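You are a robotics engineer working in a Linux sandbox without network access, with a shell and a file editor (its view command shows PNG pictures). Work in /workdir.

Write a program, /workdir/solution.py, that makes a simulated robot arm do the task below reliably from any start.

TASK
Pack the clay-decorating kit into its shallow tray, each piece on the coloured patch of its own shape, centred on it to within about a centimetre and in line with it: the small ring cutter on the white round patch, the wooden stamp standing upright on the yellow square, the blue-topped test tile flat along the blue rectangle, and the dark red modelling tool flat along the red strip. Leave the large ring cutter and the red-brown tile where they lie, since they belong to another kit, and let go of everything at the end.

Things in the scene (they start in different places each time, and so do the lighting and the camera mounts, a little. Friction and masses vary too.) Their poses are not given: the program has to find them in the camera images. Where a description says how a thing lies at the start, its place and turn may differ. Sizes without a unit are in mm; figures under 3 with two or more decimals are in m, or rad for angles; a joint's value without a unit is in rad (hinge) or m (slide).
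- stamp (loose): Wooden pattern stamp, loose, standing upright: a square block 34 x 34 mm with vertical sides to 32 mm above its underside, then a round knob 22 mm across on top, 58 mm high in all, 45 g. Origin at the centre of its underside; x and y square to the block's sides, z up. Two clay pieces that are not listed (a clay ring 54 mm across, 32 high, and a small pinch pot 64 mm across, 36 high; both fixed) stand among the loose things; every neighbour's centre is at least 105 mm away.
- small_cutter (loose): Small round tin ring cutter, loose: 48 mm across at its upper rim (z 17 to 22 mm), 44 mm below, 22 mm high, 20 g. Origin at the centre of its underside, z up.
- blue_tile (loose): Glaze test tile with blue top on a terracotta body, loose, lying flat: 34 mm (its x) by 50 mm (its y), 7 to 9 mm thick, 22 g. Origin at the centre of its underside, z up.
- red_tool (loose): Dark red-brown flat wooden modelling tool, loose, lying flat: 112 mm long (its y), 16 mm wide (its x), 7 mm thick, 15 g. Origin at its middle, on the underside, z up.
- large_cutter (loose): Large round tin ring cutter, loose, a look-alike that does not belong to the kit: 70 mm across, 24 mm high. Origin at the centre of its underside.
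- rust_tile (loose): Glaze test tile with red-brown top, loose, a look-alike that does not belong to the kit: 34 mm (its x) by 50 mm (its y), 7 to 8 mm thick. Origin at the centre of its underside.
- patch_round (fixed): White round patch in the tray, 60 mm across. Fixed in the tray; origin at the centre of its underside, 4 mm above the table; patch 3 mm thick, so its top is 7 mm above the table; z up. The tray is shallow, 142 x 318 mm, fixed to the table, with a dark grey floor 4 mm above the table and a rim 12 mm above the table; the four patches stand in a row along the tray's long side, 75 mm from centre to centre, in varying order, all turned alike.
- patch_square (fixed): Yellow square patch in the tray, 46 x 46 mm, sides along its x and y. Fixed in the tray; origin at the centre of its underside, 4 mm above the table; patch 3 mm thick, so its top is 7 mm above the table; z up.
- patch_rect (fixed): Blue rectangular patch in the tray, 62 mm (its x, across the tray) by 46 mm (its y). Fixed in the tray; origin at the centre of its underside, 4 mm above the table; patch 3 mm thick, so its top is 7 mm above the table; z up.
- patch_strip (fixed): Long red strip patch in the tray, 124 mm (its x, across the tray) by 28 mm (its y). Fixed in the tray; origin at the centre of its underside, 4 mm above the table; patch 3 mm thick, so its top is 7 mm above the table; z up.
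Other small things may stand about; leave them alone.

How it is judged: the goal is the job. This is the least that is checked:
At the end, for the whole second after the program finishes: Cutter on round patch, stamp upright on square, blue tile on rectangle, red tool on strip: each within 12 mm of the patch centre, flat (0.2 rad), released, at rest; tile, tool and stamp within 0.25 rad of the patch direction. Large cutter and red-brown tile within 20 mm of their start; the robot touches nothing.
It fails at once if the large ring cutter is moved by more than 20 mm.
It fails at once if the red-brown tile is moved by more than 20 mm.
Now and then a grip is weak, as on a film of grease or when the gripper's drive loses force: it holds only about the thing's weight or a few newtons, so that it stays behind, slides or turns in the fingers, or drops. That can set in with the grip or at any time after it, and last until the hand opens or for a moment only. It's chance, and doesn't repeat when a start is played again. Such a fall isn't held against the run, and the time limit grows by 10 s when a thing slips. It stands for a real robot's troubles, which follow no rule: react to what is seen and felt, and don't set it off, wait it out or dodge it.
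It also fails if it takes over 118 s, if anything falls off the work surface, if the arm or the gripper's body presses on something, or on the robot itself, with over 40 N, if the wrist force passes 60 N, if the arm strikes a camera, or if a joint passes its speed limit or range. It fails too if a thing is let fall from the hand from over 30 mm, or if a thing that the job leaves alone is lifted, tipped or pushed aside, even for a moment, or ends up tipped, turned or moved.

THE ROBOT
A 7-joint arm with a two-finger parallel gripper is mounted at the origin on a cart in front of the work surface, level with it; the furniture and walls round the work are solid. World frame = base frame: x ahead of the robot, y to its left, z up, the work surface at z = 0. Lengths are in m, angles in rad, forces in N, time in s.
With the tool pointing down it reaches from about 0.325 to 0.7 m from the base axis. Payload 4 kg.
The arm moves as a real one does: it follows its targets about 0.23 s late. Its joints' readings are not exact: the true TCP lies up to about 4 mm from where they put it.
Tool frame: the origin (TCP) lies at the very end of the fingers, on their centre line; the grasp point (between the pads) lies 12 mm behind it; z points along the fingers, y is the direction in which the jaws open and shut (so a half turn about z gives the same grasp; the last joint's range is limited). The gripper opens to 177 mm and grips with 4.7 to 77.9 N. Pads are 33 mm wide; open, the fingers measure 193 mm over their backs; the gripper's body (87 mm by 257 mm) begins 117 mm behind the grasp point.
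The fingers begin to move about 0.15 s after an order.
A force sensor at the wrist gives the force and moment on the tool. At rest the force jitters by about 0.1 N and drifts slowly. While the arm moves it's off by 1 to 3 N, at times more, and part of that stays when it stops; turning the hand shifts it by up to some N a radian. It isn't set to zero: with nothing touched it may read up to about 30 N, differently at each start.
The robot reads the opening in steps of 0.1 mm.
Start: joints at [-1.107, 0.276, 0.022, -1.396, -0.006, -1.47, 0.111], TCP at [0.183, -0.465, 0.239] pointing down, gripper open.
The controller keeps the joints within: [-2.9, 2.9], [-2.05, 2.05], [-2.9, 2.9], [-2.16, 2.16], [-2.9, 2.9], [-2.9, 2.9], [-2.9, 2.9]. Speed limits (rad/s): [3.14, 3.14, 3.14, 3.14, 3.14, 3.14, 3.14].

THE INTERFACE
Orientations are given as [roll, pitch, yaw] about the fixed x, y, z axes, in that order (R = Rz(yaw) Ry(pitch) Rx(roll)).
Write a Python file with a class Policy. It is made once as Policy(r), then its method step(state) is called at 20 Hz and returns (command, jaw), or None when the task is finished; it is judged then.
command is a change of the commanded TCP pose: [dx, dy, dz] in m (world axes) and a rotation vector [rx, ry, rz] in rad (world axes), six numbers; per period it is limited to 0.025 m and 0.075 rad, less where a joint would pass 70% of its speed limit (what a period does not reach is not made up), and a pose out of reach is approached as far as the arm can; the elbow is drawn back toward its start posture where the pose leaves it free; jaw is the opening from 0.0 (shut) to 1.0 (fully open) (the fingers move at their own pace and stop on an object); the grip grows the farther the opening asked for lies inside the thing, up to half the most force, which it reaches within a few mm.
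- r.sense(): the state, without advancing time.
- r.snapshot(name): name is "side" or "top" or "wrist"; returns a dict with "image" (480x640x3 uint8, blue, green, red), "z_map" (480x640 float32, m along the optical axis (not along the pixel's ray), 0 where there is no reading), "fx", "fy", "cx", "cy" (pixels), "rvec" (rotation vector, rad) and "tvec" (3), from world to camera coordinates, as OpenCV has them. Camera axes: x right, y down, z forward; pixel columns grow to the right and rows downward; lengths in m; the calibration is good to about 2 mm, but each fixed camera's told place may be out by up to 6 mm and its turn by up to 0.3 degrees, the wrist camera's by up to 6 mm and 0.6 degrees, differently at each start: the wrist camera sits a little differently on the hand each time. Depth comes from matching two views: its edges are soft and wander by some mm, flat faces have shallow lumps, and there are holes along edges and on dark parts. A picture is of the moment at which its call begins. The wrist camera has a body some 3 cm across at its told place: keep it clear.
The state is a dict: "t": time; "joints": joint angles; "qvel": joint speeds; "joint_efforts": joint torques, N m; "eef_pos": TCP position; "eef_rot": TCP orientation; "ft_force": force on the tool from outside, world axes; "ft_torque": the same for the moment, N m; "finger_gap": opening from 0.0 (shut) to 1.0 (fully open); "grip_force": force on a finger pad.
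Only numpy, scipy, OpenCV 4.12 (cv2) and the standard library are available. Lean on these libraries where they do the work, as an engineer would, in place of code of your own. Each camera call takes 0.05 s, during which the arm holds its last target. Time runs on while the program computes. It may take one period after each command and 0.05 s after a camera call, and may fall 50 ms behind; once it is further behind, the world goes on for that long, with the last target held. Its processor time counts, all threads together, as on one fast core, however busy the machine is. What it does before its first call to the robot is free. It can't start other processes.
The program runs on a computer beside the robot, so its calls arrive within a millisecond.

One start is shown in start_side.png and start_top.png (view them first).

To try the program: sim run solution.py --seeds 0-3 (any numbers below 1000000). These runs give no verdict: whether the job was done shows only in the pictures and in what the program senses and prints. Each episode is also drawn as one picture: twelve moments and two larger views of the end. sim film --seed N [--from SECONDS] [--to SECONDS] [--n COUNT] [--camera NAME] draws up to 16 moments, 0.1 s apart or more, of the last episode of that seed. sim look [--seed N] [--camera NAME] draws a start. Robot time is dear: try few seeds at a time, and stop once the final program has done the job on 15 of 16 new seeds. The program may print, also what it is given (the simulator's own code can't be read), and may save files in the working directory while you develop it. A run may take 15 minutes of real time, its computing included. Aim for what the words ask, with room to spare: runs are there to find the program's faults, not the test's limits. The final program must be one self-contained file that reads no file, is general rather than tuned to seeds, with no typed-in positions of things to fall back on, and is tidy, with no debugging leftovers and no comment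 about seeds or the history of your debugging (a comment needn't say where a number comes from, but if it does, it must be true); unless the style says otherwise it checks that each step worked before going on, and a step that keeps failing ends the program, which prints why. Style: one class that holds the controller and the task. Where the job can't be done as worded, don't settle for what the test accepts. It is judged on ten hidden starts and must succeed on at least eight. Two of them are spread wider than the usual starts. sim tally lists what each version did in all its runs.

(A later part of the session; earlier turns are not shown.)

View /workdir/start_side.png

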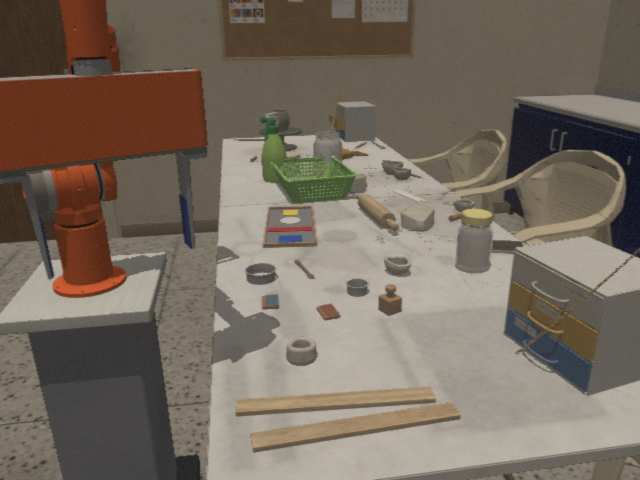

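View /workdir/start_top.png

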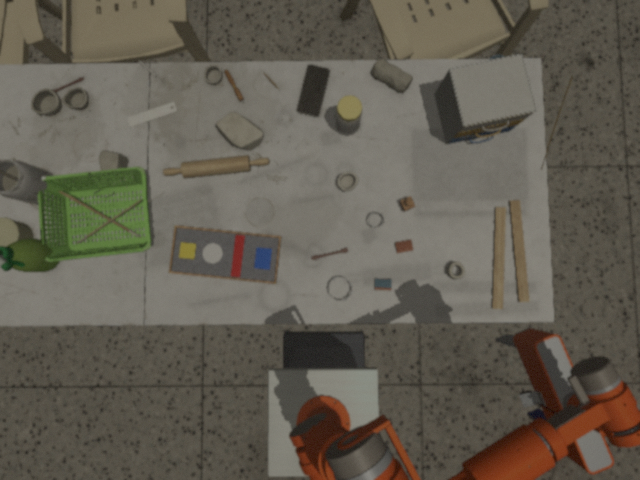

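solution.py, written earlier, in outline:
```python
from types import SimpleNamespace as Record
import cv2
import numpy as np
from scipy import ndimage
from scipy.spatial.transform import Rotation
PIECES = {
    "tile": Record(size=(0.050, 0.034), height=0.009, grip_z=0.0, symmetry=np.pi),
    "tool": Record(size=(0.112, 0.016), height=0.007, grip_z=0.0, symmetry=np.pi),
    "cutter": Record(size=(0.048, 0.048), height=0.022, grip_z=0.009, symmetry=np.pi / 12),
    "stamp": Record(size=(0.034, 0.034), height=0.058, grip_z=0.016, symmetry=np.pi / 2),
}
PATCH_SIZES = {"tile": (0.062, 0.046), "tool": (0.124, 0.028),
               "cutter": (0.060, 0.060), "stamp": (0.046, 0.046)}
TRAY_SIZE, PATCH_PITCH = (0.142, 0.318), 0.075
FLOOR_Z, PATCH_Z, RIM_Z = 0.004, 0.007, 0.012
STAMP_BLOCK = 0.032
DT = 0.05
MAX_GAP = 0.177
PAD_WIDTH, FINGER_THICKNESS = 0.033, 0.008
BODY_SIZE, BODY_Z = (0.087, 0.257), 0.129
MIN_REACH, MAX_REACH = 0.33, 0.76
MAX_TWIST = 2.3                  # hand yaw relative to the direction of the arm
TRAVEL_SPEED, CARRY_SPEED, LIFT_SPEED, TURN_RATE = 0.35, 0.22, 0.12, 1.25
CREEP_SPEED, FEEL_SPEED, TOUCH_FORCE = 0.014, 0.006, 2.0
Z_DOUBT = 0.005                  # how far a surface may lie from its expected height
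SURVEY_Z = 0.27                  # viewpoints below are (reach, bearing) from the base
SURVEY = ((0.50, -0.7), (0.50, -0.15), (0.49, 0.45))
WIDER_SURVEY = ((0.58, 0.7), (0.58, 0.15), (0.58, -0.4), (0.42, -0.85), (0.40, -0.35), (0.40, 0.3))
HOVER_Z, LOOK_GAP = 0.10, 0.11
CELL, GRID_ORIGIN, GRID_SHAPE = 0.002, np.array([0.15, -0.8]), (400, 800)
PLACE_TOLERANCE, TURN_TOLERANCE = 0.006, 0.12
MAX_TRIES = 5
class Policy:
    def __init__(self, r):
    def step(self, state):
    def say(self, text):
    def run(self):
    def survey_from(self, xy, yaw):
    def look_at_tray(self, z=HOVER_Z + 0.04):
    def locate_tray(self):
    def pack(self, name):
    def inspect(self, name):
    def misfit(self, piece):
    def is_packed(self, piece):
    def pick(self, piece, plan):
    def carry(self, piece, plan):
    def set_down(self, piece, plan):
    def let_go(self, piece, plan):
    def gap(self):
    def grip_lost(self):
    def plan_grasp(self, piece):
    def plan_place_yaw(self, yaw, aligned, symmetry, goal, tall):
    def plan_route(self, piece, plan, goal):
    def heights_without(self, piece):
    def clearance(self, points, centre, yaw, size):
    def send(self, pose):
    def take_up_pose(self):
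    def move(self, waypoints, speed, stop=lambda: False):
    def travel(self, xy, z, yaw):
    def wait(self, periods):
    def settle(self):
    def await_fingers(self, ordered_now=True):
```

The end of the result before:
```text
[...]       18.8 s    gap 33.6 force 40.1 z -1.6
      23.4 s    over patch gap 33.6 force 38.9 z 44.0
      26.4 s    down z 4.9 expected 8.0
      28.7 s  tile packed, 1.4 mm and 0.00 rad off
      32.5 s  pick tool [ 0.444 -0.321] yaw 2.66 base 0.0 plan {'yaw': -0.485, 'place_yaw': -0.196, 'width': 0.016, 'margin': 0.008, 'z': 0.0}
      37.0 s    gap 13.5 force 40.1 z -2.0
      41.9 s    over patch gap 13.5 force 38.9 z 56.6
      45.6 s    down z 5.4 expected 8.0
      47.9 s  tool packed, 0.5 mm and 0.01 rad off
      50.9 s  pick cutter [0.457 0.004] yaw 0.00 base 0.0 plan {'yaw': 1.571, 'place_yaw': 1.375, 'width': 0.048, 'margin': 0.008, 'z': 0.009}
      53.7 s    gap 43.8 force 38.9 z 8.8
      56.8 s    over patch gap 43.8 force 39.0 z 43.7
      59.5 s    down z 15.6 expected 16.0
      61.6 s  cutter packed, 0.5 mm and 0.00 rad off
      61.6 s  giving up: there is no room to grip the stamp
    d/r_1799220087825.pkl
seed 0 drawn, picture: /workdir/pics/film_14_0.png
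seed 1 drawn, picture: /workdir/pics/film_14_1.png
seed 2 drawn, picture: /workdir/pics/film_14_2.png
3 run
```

```bash
cd /workdir; cat > rep.py <<'E'
import pickle,glob,time,numpy as np,sys,cv2
from solution import *
class R:
    def sense(s): return s.st
    def snapshot(s,n): return s.c
def replay(f,upto=1e9):
    sn,log=pickle.load(open(f,'rb'));r=R();p=Policy(r)
    _,r.st,r.c=sn[0];p.state=r.st;p.calibrate_camera()
    _,r.st,r.c=sn[1];p.map_from_above()
    for i,(_,r.st,r.c) in enumerate(sn[2:]):
        if r.st['t']>upto: break
        p.state=r.st;p.pose=np.r_[r.st['eef_pos'],r.st['eef_rot'][2]]
        v=p.look();o={n:p.find(v,n) for n in PIECES}
        if p.tray_yaw is None:
            pa=p.find_patches(v);p.patches.update(pa)
            if i>=3 and len(pa)==3:p.model_tray()
        yield p,v,o,r
def hm(p):
    return cv2.applyColorMap(np.clip(np.sqrt(p.heights.clip(0)/.16)*255,0,255).astype('u1'),cv2.COLORMAP_JET)[::-1,::-1]
if __name__=='__main__':
    ims=[]
    for f in sys.argv[1:]:
        for p,v,o,r in replay(f): pass
        ims.append(cv2.resize(hm(p)[20:350,80:720],None,fx=2,fy=2,interpolation=cv2.INTER_NEAREST))
    cv2.imwrite('a.png',np.vstack(ims))
E
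python3 rep.py d/r_*
```

View /workdir/a.png

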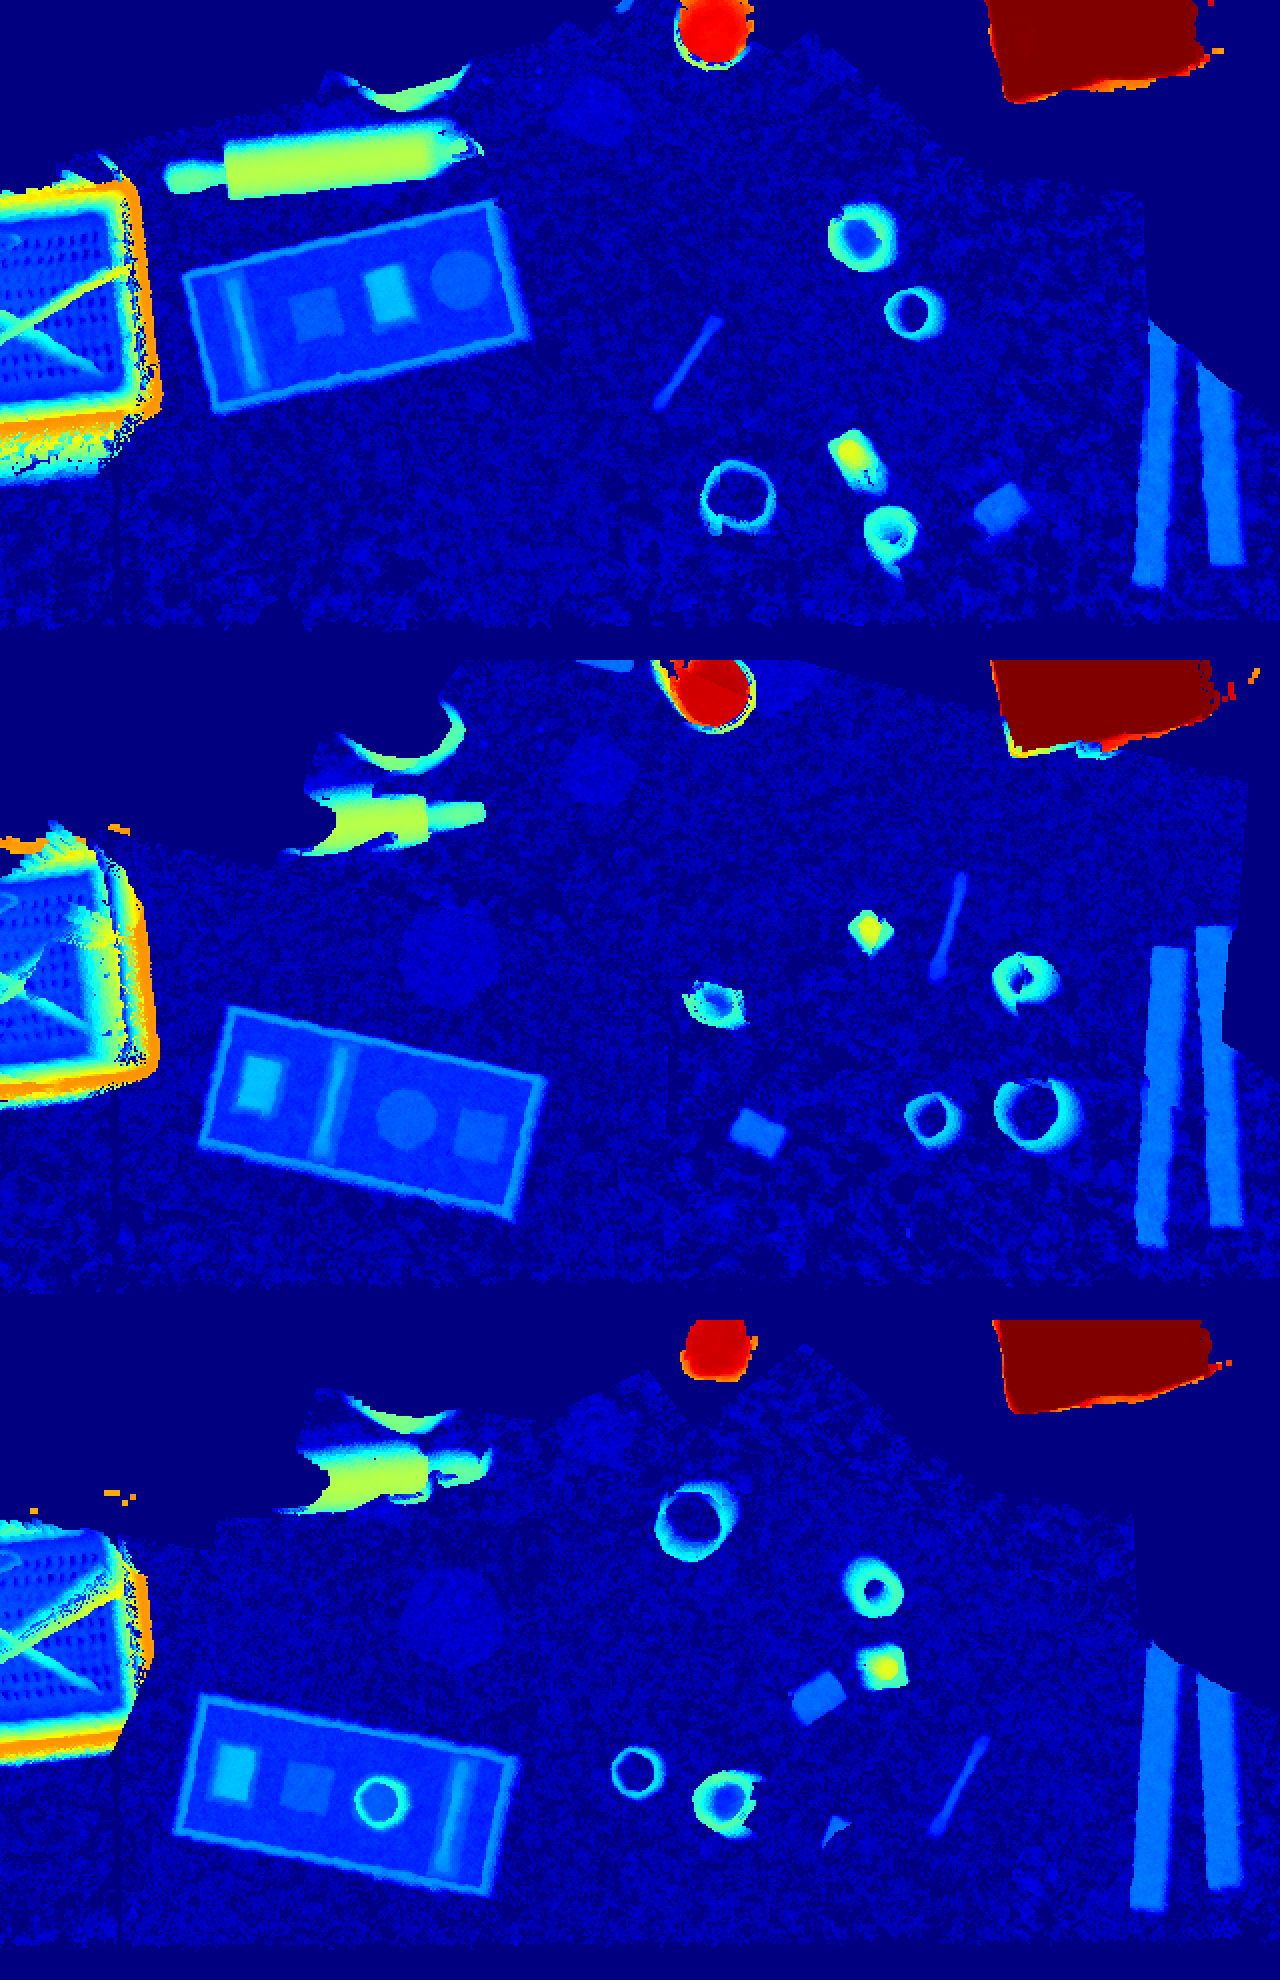

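```bash
cd /workdir; python3 - <<'E'
import pickle,glob,numpy as np
sn,log=pickle.load(open(sorted(glob.glob('d/r_*'))[0],'rb'))
for st,p,o in log:
    if 13.7<st['t']<19.3 or 21.5<st['t']<25.3: print('%.2f cmd %.1f z %.2f fz %.1f open %.1f gap %.1f gf %.1f exy %.1f'%(st['t'],p[2]*1e3,st['eef_pos'][2]*1e3,st['ft_force'][2],o*1e3,st['finger_gap']*177,st['grip_force'],1e3*np.linalg.norm(p[:2]-st['eef_pos'][:2])))
E
```

```text
13.73 cmd 100.0 z 100.00 fz -3.1 open 110.0 gap 110.0 gf 0.0 exy 0.5
13.78 cmd 100.0 z 100.00 fz -3.1 open 110.0 gap 110.0 gf 0.0 exy 0.5
13.83 cmd 100.0 z 100.00 fz -3.2 open 50.0 gap 110.0 gf 0.0 exy 0.5
13.93 cmd 100.0 z 100.00 fz -3.2 open 50.0 gap 110.0 gf 0.0 exy 0.8
13.98 cmd 100.0 z 100.00 fz -3.1 open 50.0 gap 110.0 gf 0.0 exy 1.5
14.03 cmd 100.0 z 99.99 fz -3.2 open 50.0 gap 110.0 gf 0.0 exy 2.3
14.08 cmd 100.0 z 100.00 fz -3.1 open 50.0 gap 105.7 gf 0.0 exy 3.0
14.13 cmd 100.0 z 100.02 fz -3.1 open 50.0 gap 97.6 gf 0.0 exy 3.2
14.18 cmd 100.0 z 100.02 fz -2.7 open 50.0 gap 88.3 gf 0.0 exy 3.0
14.23 cmd 100.0 z 100.04 fz -2.7 open 50.0 gap 78.6 gf 0.0 exy 2.5
14.28 cmd 100.0 z 100.05 fz -2.9 open 50.0 gap 68.8 gf 0.0 exy 2.1
14.33 cmd 100.0 z 100.07 fz -3.0 open 50.0 gap 58.8 gf 0.0 exy 1.7
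14.38 cmd 100.0 z 100.08 fz -2.9 open 50.0 gap 53.0 gf 0.0 exy 1.3
14.43 cmd 100.0 z 100.10 fz -3.3 open 50.0 gap 51.1 gf 0.0 exy 1.0
14.48 cmd 100.0 z 100.11 fz -3.4 open 50.0 gap 50.4 gf 0.0 exy 0.7
14.53 cmd 99.8 z 100.13 fz -3.3 open 50.0 gap 50.1 gf 0.0 exy 0.6
14.58 cmd 98.8 z 100.14 fz -3.3 open 50.0 gap 50.1 gf 0.0 exy 0.6
14.63 cmd 96.6 z 100.07 fz -3.1 open 50.0 gap 50.1 gf 0.0 exy 0.4
14.68 cmd 92.8 z 99.90 fz -3.2 open 50.0 gap 49.9 gf 0.0 exy 0.3
14.73 cmd 87.8 z 99.70 fz -2.9 open 50.0 gap 49.9 gf 0.0 exy 0.3
14.78 cmd 82.0 z 99.23 fz -3.0 open 50.0 gap 49.9 gf 0.0 exy 0.3
14.83 cmd 76.0 z 98.33 fz -2.3 open 50.0 gap 49.9 gf 0.0 exy 0.5
14.88 cmd 70.0 z 96.15 fz -1.5 open 50.0 gap 49.9 gf 0.0 exy 0.7
14.93 cmd 64.0 z 92.57 fz -2.7 open 50.0 gap 49.9 gf 0.0 exy 0.6
14.98 cmd 58.0 z 88.04 fz -2.0 open 50.0 gap 49.9 gf 0.0 exy 0.5
15.03 cmd 52.0 z 82.90 fz -2.8 open 50.0 gap 49.9 gf 0.0 exy 0.4
15.08 cmd 46.0 z 77.37 fz -2.4 open 50.0 gap 49.9 gf 0.0 exy 0.3
15.13 cmd 40.0 z 71.63 fz -3.0 open 50.0 gap 49.9 gf 0.0 exy 0.2
15.18 cmd 34.0 z 65.77 fz -3.8 open 50.0 gap 49.9 gf 0.0 exy 0.2
15.23 cmd 28.0 z 59.84 fz -3.6 open 50.0 gap 49.9 gf 0.0 exy 0.2
15.28 cmd 22.0 z 53.89 fz -3.3 open 50.0 gap 49.9 gf 0.0 exy 0.2
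15.33 cmd 16.4 z 47.91 fz -3.4 open 50.0 gap 49.9 gf 0.0 exy 0.2
15.38 cmd 11.6 z 41.93 fz -2.7 open 50.0 gap 49.9 gf 0.0 exy 0.2
15.43 cmd 8.1 z 35.96 fz -2.1 open 50.0 gap 49.9 gf 0.0 exy 0.2
15.48 cmd 6.0 z 30.07 fz -2.6 open 50.0 gap 49.9 gf 0.0 exy 0.2
15.53 cmd 5.2 z 24.45 fz -3.1 open 50.0 gap 49.9 gf 0.0 exy 0.1
15.58 cmd 5.0 z 19.35 fz -4.0 open 50.0 gap 49.9 gf 0.0 exy 0.1
15.63 cmd 5.0 z 15.09 fz -3.7 open 50.0 gap 49.9 gf 0.0 exy 0.1
15.68 cmd 5.0 z 11.80 fz -4.2 open 50.0 gap 49.9 gf 0.0 exy 0.2
15.73 cmd 5.0 z 9.48 fz -3.9 open 50.0 gap 49.9 gf 0.0 exy 0.1
15.78 cmd 5.0 z 7.94 fz -3.8 open 50.0 gap 49.9 gf 0.0 exy 0.1
15.83 cmd 5.0 z 6.96 fz -3.4 open 50.0 gap 49.9 gf 0.0 exy 0.0
15.88 cmd 5.0 z 6.33 fz -3.1 open 50.0 gap 49.9 gf 0.0 exy 0.1
15.93 cmd 5.0 z 5.93 fz -3.0 open 50.0 gap 49.9 gf 0.0 exy 0.1
15.98 cmd 5.0 z 5.66 fz -3.0 open 50.0 gap 49.9 gf 0.0 exy 0.2
16.03 cmd 4.7 z 5.48 fz -3.0 open 50.0 gap 49.9 gf 0.0 exy 0.2
16.08 cmd 4.4 z 5.36 fz -3.1 open 50.0 gap 49.9 gf 0.0 exy 0.1
16.13 cmd 4.1 z 5.25 fz -3.0 open 50.0 gap 49.9 gf 0.0 exy 0.1
16.18 cmd 3.8 z 5.12 fz -2.9 open 50.0 gap 49.9 gf 0.0 exy 0.1
16.23 cmd 3.5 z 4.95 fz -2.9 open 50.0 gap 49.9 gf 0.0 exy 0.1
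16.28 cmd 3.2 z 4.75 fz -3.1 open 50.0 gap 49.9 gf 0.0 exy 0.1
16.33 cmd 2.9 z 4.53 fz -2.8 open 50.0 gap 49.9 gf 0.0 exy 0.2
16.38 cmd 2.6 z 4.22 fz -2.9 open 50.0 gap 49.9 gf 0.0 exy 0.1
16.43 cmd 2.3 z 3.88 fz -2.9 open 50.0 gap 49.9 gf 0.0 exy 0.0
16.48 cmd 2.0 z 3.58 fz -3.0 open 50.0 gap 49.9 gf 0.0 exy 0.0
16.53 cmd 1.7 z 3.28 fz -3.1 open 50.0 gap 49.9 gf 0.0 exy 0.0
16.58 cmd 1.4 z 2.99 fz -3.1 open 50.0 gap 49.9 gf 0.0 exy 0.0
16.63 cmd 1.1 z 2.69 fz -3.0 open 50.0 gap 49.9 gf 0.0 exy 0.0
16.68 cmd 0.8 z 2.39 fz -2.7 open 50.0 gap 49.9 gf 0.0 exy 0.0
16.73 cmd 0.5 z 2.09 fz -2.9 open 50.0 gap 49.9 gf 0.0 exy 0.0
16.78 cmd 0.2 z 1.80 fz -3.0 open 50.0 gap 49.9 gf 0.0 exy 0.0
16.83 cmd -0.1 z 1.50 fz -3.3 open 50.0 gap 49.9 gf 0.0 exy 0.0
16.88 cmd -0.4 z 1.20 fz -3.0 open 50.0 gap 49.9 gf 0.0 exy 0.0
16.93 cmd -0.7 z 0.90 fz -2.8 open 50.0 gap 49.9 gf 0.0 exy 0.0
16.98 cmd -1.0 z 0.60 fz -2.7 open 50.0 gap 49.9 gf 0.0 exy 0.0
17.03 cmd -1.3 z 0.30 fz -2.9 open 50.0 gap 49.9 gf 0.0 exy 0.0
17.08 cmd -1.6 z 0.01 fz -3.1 open 50.0 gap 49.9 gf 0.0 exy 0.0
17.13 cmd -1.9 z -0.30 fz -2.9 open 50.0 gap 49.9 gf 0.0 exy 0.0
17.18 cmd -2.2 z -0.59 fz -3.0 open 50.0 gap 49.9 gf 0.0 exy 0.0
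17.23 cmd -2.5 z -0.90 fz -3.1 open 50.0 gap 49.9 gf 0.0 exy 0.0
17.28 cmd -2.8 z -1.19 fz -3.0 open 50.0 gap 49.9 gf 0.0 exy 0.0
17.33 cmd -3.1 z -1.50 fz -3.3 open 50.0 gap 49.9 gf 0.0 exy 0.0
17.38 cmd -3.4 z -1.80 fz -3.4 open 50.0 gap 49.9 gf 0.0 exy 0.0
17.43 cmd -0.8 z -2.06 fz -0.5 open 50.0 gap 49.9 gf 1.7 exy 0.0
17.48 cmd -0.8 z -2.06 fz -0.7 open 50.0 gap 49.9 gf 1.0 exy 0.0
17.53 cmd -0.8 z -2.07 fz -0.0 open 50.0 gap 49.9 gf 1.4 exy 0.0
17.58 cmd -0.8 z -2.07 fz 0.0 open 50.0 gap 49.9 gf 1.5 exy 0.0
17.63 cmd -0.8 z -2.07 fz -0.1 open 50.0 gap 49.9 gf 1.5 exy 0.0
17.68 cmd -0.8 z -2.07 fz -0.3 open 50.0 gap 49.9 gf 1.4 exy 0.0
17.73 cmd -0.8 z -2.07 fz -0.2 open 50.0 gap 49.9 gf 1.4 exy 0.0
17.78 cmd -0.8 z -2.06 fz -0.3 open 50.0 gap 49.9 gf 1.3 exy 0.0
17.83 cmd -0.8 z -2.06 fz -0.4 open 50.0 gap 49.9 gf 1.3 exy 0.0
17.88 cmd -0.8 z -2.06 fz -0.7 open 26.0 gap 49.9 gf 1.1 exy 0.0
17.93 cmd -0.8 z -2.05 fz -1.5 open 26.0 gap 49.9 gf 0.8 exy 0.0
17.98 cmd -0.8 z -2.06 fz -1.6 open 26.0 gap 49.9 gf 0.9 exy 0.3
18.03 cmd -0.8 z -2.05 fz -2.1 open 26.0 gap 49.9 gf 0.2 exy 0.6
18.08 cmd -0.8 z -2.06 fz -2.0 open 26.0 gap 45.7 gf 0.6 exy 0.9
18.13 cmd -0.8 z -2.06 fz -1.9 open 26.0 gap 37.7 gf 0.6 exy 1.2
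18.18 cmd -0.8 z -2.04 fz -2.5 open 26.0 gap 33.6 gf 39.0 exy 1.4
18.23 cmd -0.5 z -2.02 fz -2.8 open 26.0 gap 33.6 gf 39.0 exy 1.4
18.28 cmd 0.4 z -1.99 fz -3.2 open 26.0 gap 33.6 gf 39.0 exy 1.4
18.33 cmd 2.7 z -1.90 fz -3.4 open 26.0 gap 33.6 gf 38.9 exy 1.3
18.38 cmd 6.4 z -1.74 fz -3.2 open 26.0 gap 33.6 gf 38.9 exy 1.1
18.43 cmd 11.5 z -1.53 fz -3.3 open 26.0 gap 33.6 gf 38.9 exy 1.0
18.48 cmd 17.2 z -1.19 fz -3.5 open 26.0 gap 33.6 gf 38.9 exy 1.1
18.53 cmd 22.8 z -0.07 fz -3.5 open 26.0 gap 33.6 gf 38.9 exy 1.4
18.58 cmd 27.5 z 2.49 fz -4.3 open 26.0 gap 33.6 gf 38.9 exy 1.4
18.63 cmd 30.9 z 6.28 fz -4.0 open 26.0 gap 33.6 gf 38.9 exy 1.1
18.68 cmd 32.8 z 10.88 fz -3.3 open 26.0 gap 33.6 gf 38.9 exy 0.7
18.73 cmd 33.6 z 15.77 fz -2.9 open 26.0 gap 33.6 gf 38.9 exy 0.3
18.78 cmd 33.7 z 20.44 fz -2.5 open 26.0 gap 33.6 gf 38.9 exy 0.1
18.83 cmd 33.7 z 24.46 fz -2.6 open 26.0 gap 33.6 gf 38.9 exy 0.3
18.88 cmd 33.7 z 27.57 fz -2.4 open 26.0 gap 33.6 gf 38.9 exy 0.3
18.93 cmd 33.7 z 29.76 fz -2.8 open 26.0 gap 33.6 gf 38.9 exy 0.3
18.98 cmd 33.7 z 31.18 fz -3.2 open 26.0 gap 33.6 gf 38.9 exy 0.2
19.03 cmd 33.7 z 32.07 fz -3.2 open 26.0 gap 33.6 gf 38.9 exy 0.6
19.08 cmd 33.7 z 32.62 fz -3.6 open 26.0 gap 33.6 gf 38.9 exy 2.4
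19.13 cmd 33.7 z 32.96 fz -3.6 open 26.0 gap 33.6 gf 38.9 exy 6.5
19.18 cmd 33.7 z 33.18 fz -3.5 open 26.0 gap 33.6 gf 38.9 exy 13.3
19.23 cmd 33.7 z 33.35 fz -3.6 open 26.0 gap 33.6 gf 38.9 exy 22.4
19.28 cmd 33.7 z 33.67 fz -4.0 open 26.0 gap 33.6 gf 38.9 exy 31.5
21.53 cmd 33.7 z 33.13 fz -3.2 open 26.0 gap 33.6 gf 38.9 exy 0.5
21.58 cmd 33.7 z 32.81 fz -3.3 open 26.0 gap 33.6 gf 38.9 exy 0.2
21.63 cmd 33.7 z 32.49 fz -3.3 open 26.0 gap 33.6 gf 38.9 exy 0.1
21.68 cmd 33.7 z 32.22 fz -3.0 open 26.0 gap 33.6 gf 38.9 exy 0.3
21.73 cmd 33.5 z 31.96 fz -2.9 open 26.0 gap 33.6 gf 38.9 exy 0.5
21.78 cmd 32.5 z 31.77 fz -3.5 open 26.0 gap 33.6 gf 38.9 exy 0.7
21.83 cmd 30.4 z 31.87 fz -3.1 open 26.0 gap 33.6 gf 38.9 exy 0.8
21.88 cmd 27.1 z 32.13 fz -3.2 open 26.0 gap 33.6 gf 38.9 exy 0.7
21.93 cmd 23.6 z 32.21 fz -3.1 open 26.0 gap 33.6 gf 38.9 exy 0.9
21.98 cmd 20.6 z 31.79 fz -3.1 open 26.0 gap 33.6 gf 38.9 exy 0.7
22.03 cmd 18.8 z 30.97 fz -3.5 open 26.0 gap 33.6 gf 38.9 exy 0.4
22.08 cmd 18.1 z 30.03 fz -3.2 open 26.0 gap 33.6 gf 38.9 exy 0.0
22.13 cmd 18.0 z 28.94 fz -3.6 open 26.0 gap 33.6 gf 38.9 exy 0.4
22.18 cmd 18.0 z 27.55 fz -3.1 open 26.0 gap 33.6 gf 38.9 exy 0.8
22.23 cmd 18.0 z 25.54 fz -3.3 open 26.0 gap 33.6 gf 38.9 exy 0.8
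22.28 cmd 18.0 z 23.62 fz -3.0 open 26.0 gap 33.6 gf 38.9 exy 0.6
22.33 cmd 18.0 z 22.12 fz -3.1 open 26.0 gap 33.6 gf 38.9 exy 0.5
22.38 cmd 18.0 z 21.00 fz -3.3 open 26.0 gap 33.6 gf 38.9 exy 0.4
22.43 cmd 18.0 z 20.17 fz -3.3 open 26.0 gap 33.6 gf 38.9 exy 0.3
22.48 cmd 18.0 z 19.57 fz -3.2 open 26.0 gap 33.6 gf 38.9 exy 0.3
22.53 cmd 18.0 z 19.13 fz -3.2 open 26.0 gap 33.6 gf 38.9 exy 0.2
22.58 cmd 18.0 z 18.80 fz -3.0 open 26.0 gap 33.6 gf 38.9 exy 0.2
22.63 cmd 18.0 z 18.57 fz -3.1 open 26.0 gap 33.6 gf 38.9 exy 0.1
22.68 cmd 17.3 z 18.40 fz -3.0 open 26.0 gap 33.6 gf 38.9 exy 0.1
22.73 cmd 16.6 z 18.28 fz -3.2 open 26.0 gap 33.6 gf 38.9 exy 0.1
22.78 cmd 15.9 z 18.17 fz -3.0 open 26.0 gap 33.6 gf 38.9 exy 0.1
22.83 cmd 15.2 z 18.00 fz -3.1 open 26.0 gap 33.6 gf 38.9 exy 0.1
22.88 cmd 14.5 z 17.68 fz -3.0 open 26.0 gap 33.6 gf 38.9 exy 0.1
22.93 cmd 13.8 z 17.16 fz -2.9 open 26.0 gap 33.6 gf 38.9 exy 0.1
22.98 cmd 13.1 z 16.58 fz -2.8 open 26.0 gap 33.6 gf 38.9 exy 0.0
23.03 cmd 12.4 z 15.96 fz -3.3 open 26.0 gap 33.6 gf 38.9 exy 0.0
23.08 cmd 12.1 z 15.31 fz -3.4 open 26.0 gap 33.6 gf 38.9 exy 0.0
23.13 cmd 11.8 z 14.64 fz -3.6 open 26.0 gap 33.6 gf 38.9 exy 0.0
23.18 cmd 11.5 z 13.98 fz -3.2 open 26.0 gap 33.6 gf 38.9 exy 0.0
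23.23 cmd 11.2 z 13.37 fz -3.2 open 26.0 gap 33.6 gf 38.9 exy 0.0
23.28 cmd 10.9 z 12.86 fz -3.0 open 26.0 gap 33.6 gf 38.9 exy 0.0
23.33 cmd 10.6 z 12.43 fz -3.1 open 26.0 gap 33.6 gf 38.9 exy 0.0
23.38 cmd 10.3 z 12.05 fz -3.1 open 26.0 gap 33.6 gf 38.9 exy 0.0
23.43 cmd 10.0 z 11.70 fz -3.3 open 26.0 gap 33.6 gf 38.9 exy 0.0
23.48 cmd 9.7 z 11.37 fz -3.3 open 26.0 gap 33.6 gf 38.9 exy 0.0
23.53 cmd 9.4 z 11.05 fz -3.4 open 26.0 gap 33.6 gf 38.9 exy 0.0
23.58 cmd 9.1 z 10.74 fz -3.2 open 26.0 gap 33.6 gf 38.9 exy 0.0
23.63 cmd 8.8 z 10.43 fz -3.4 open 26.0 gap 33.6 gf 38.9 exy 0.0
23.68 cmd 8.5 z 10.13 fz -3.3 open 26.0 gap 33.6 gf 38.9 exy 0.0
23.73 cmd 8.2 z 9.82 fz -3.4 open 26.0 gap 33.6 gf 38.9 exy 0.0
23.78 cmd 7.9 z 9.52 fz -3.2 open 26.0 gap 33.6 gf 38.9 exy 0.0
23.83 cmd 7.6 z 9.22 fz -3.3 open 26.0 gap 33.6 gf 38.9 exy 0.0
23.88 cmd 7.3 z 8.91 fz -3.3 open 26.0 gap 33.6 gf 38.9 exy 0.0
23.93 cmd 7.0 z 8.61 fz -3.4 open 26.0 gap 33.6 gf 38.9 exy 0.0
23.98 cmd 6.7 z 8.31 fz -3.2 open 26.0 gap 33.6 gf 38.9 exy 0.0
24.03 cmd 6.4 z 8.01 fz -3.3 open 26.0 gap 33.6 gf 38.9 exy 0.0
24.08 cmd 6.1 z 7.71 fz -3.4 open 26.0 gap 33.6 gf 38.9 exy 0.0
24.13 cmd 5.8 z 7.41 fz -3.1 open 26.0 gap 33.6 gf 38.9 exy 0.0
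24.18 cmd 5.5 z 7.11 fz -2.9 open 26.0 gap 33.6 gf 38.9 exy 0.0
24.23 cmd 5.2 z 6.81 fz -3.2 open 26.0 gap 33.6 gf 38.9 exy 0.0
24.28 cmd 4.9 z 6.51 fz -3.1 open 26.0 gap 33.6 gf 38.9 exy 0.0
24.33 cmd 4.6 z 6.21 fz -3.2 open 26.0 gap 33.6 gf 38.9 exy 0.0
24.38 cmd 4.3 z 5.91 fz -3.4 open 26.0 gap 33.6 gf 38.9 exy 0.0
24.43 cmd 4.0 z 5.61 fz -3.3 open 26.0 gap 33.6 gf 38.9 exy 0.0
24.48 cmd 3.7 z 5.30 fz -3.3 open 26.0 gap 33.6 gf 38.9 exy 0.0
24.53 cmd 3.4 z 5.01 fz -3.5 open 26.0 gap 33.6 gf 38.9 exy 0.0
24.58 cmd 3.1 z 4.79 fz -1.8 open 26.0 gap 33.6 gf 39.7 exy 0.0
24.63 cmd 5.1 z 4.76 fz -0.8 open 26.0 gap 33.6 gf 40.0 exy 0.0
24.68 cmd 5.1 z 4.75 fz 0.3 open 26.0 gap 33.6 gf 40.2 exy 0.0
24.73 cmd 5.1 z 4.74 fz 0.9 open 26.0 gap 33.6 gf 40.3 exy 0.0
24.78 cmd 5.1 z 4.74 fz 1.0 open 44.0 gap 33.6 gf 40.4 exy 0.0
24.83 cmd 5.1 z 4.74 fz 1.2 open 44.0 gap 33.6 gf 40.4 exy 0.0
24.88 cmd 5.1 z 4.73 fz 1.4 open 44.0 gap 33.6 gf 40.4 exy 0.0
24.93 cmd 5.1 z 4.74 fz 1.6 open 44.0 gap 33.6 gf 40.4 exy 0.0
24.98 cmd 5.1 z 4.71 fz 4.7 open 44.0 gap 37.8 gf 4.4 exy 1.4
25.03 cmd 5.1 z 4.77 fz 5.4 open 44.0 gap 41.8 gf 3.8 exy 3.1
25.08 cmd 5.1 z 4.78 fz 7.4 open 44.0 gap 43.2 gf 4.8 exy 3.8
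25.13 cmd 5.1 z 4.78 fz 8.2 open 44.0 gap 43.6 gf 5.5 exy 4.0
25.18 cmd 5.5 z 4.78 fz 8.4 open 44.0 gap 43.9 gf 5.6 exy 4.1
25.23 cmd 7.2 z 4.78 fz 8.5 open 44.0 gap 43.9 gf 5.7 exy 4.1
25.28 cmd 11.4 z 4.78 fz 8.6 open 44.0 gap 43.9 gf 5.7 exy 4.1
```

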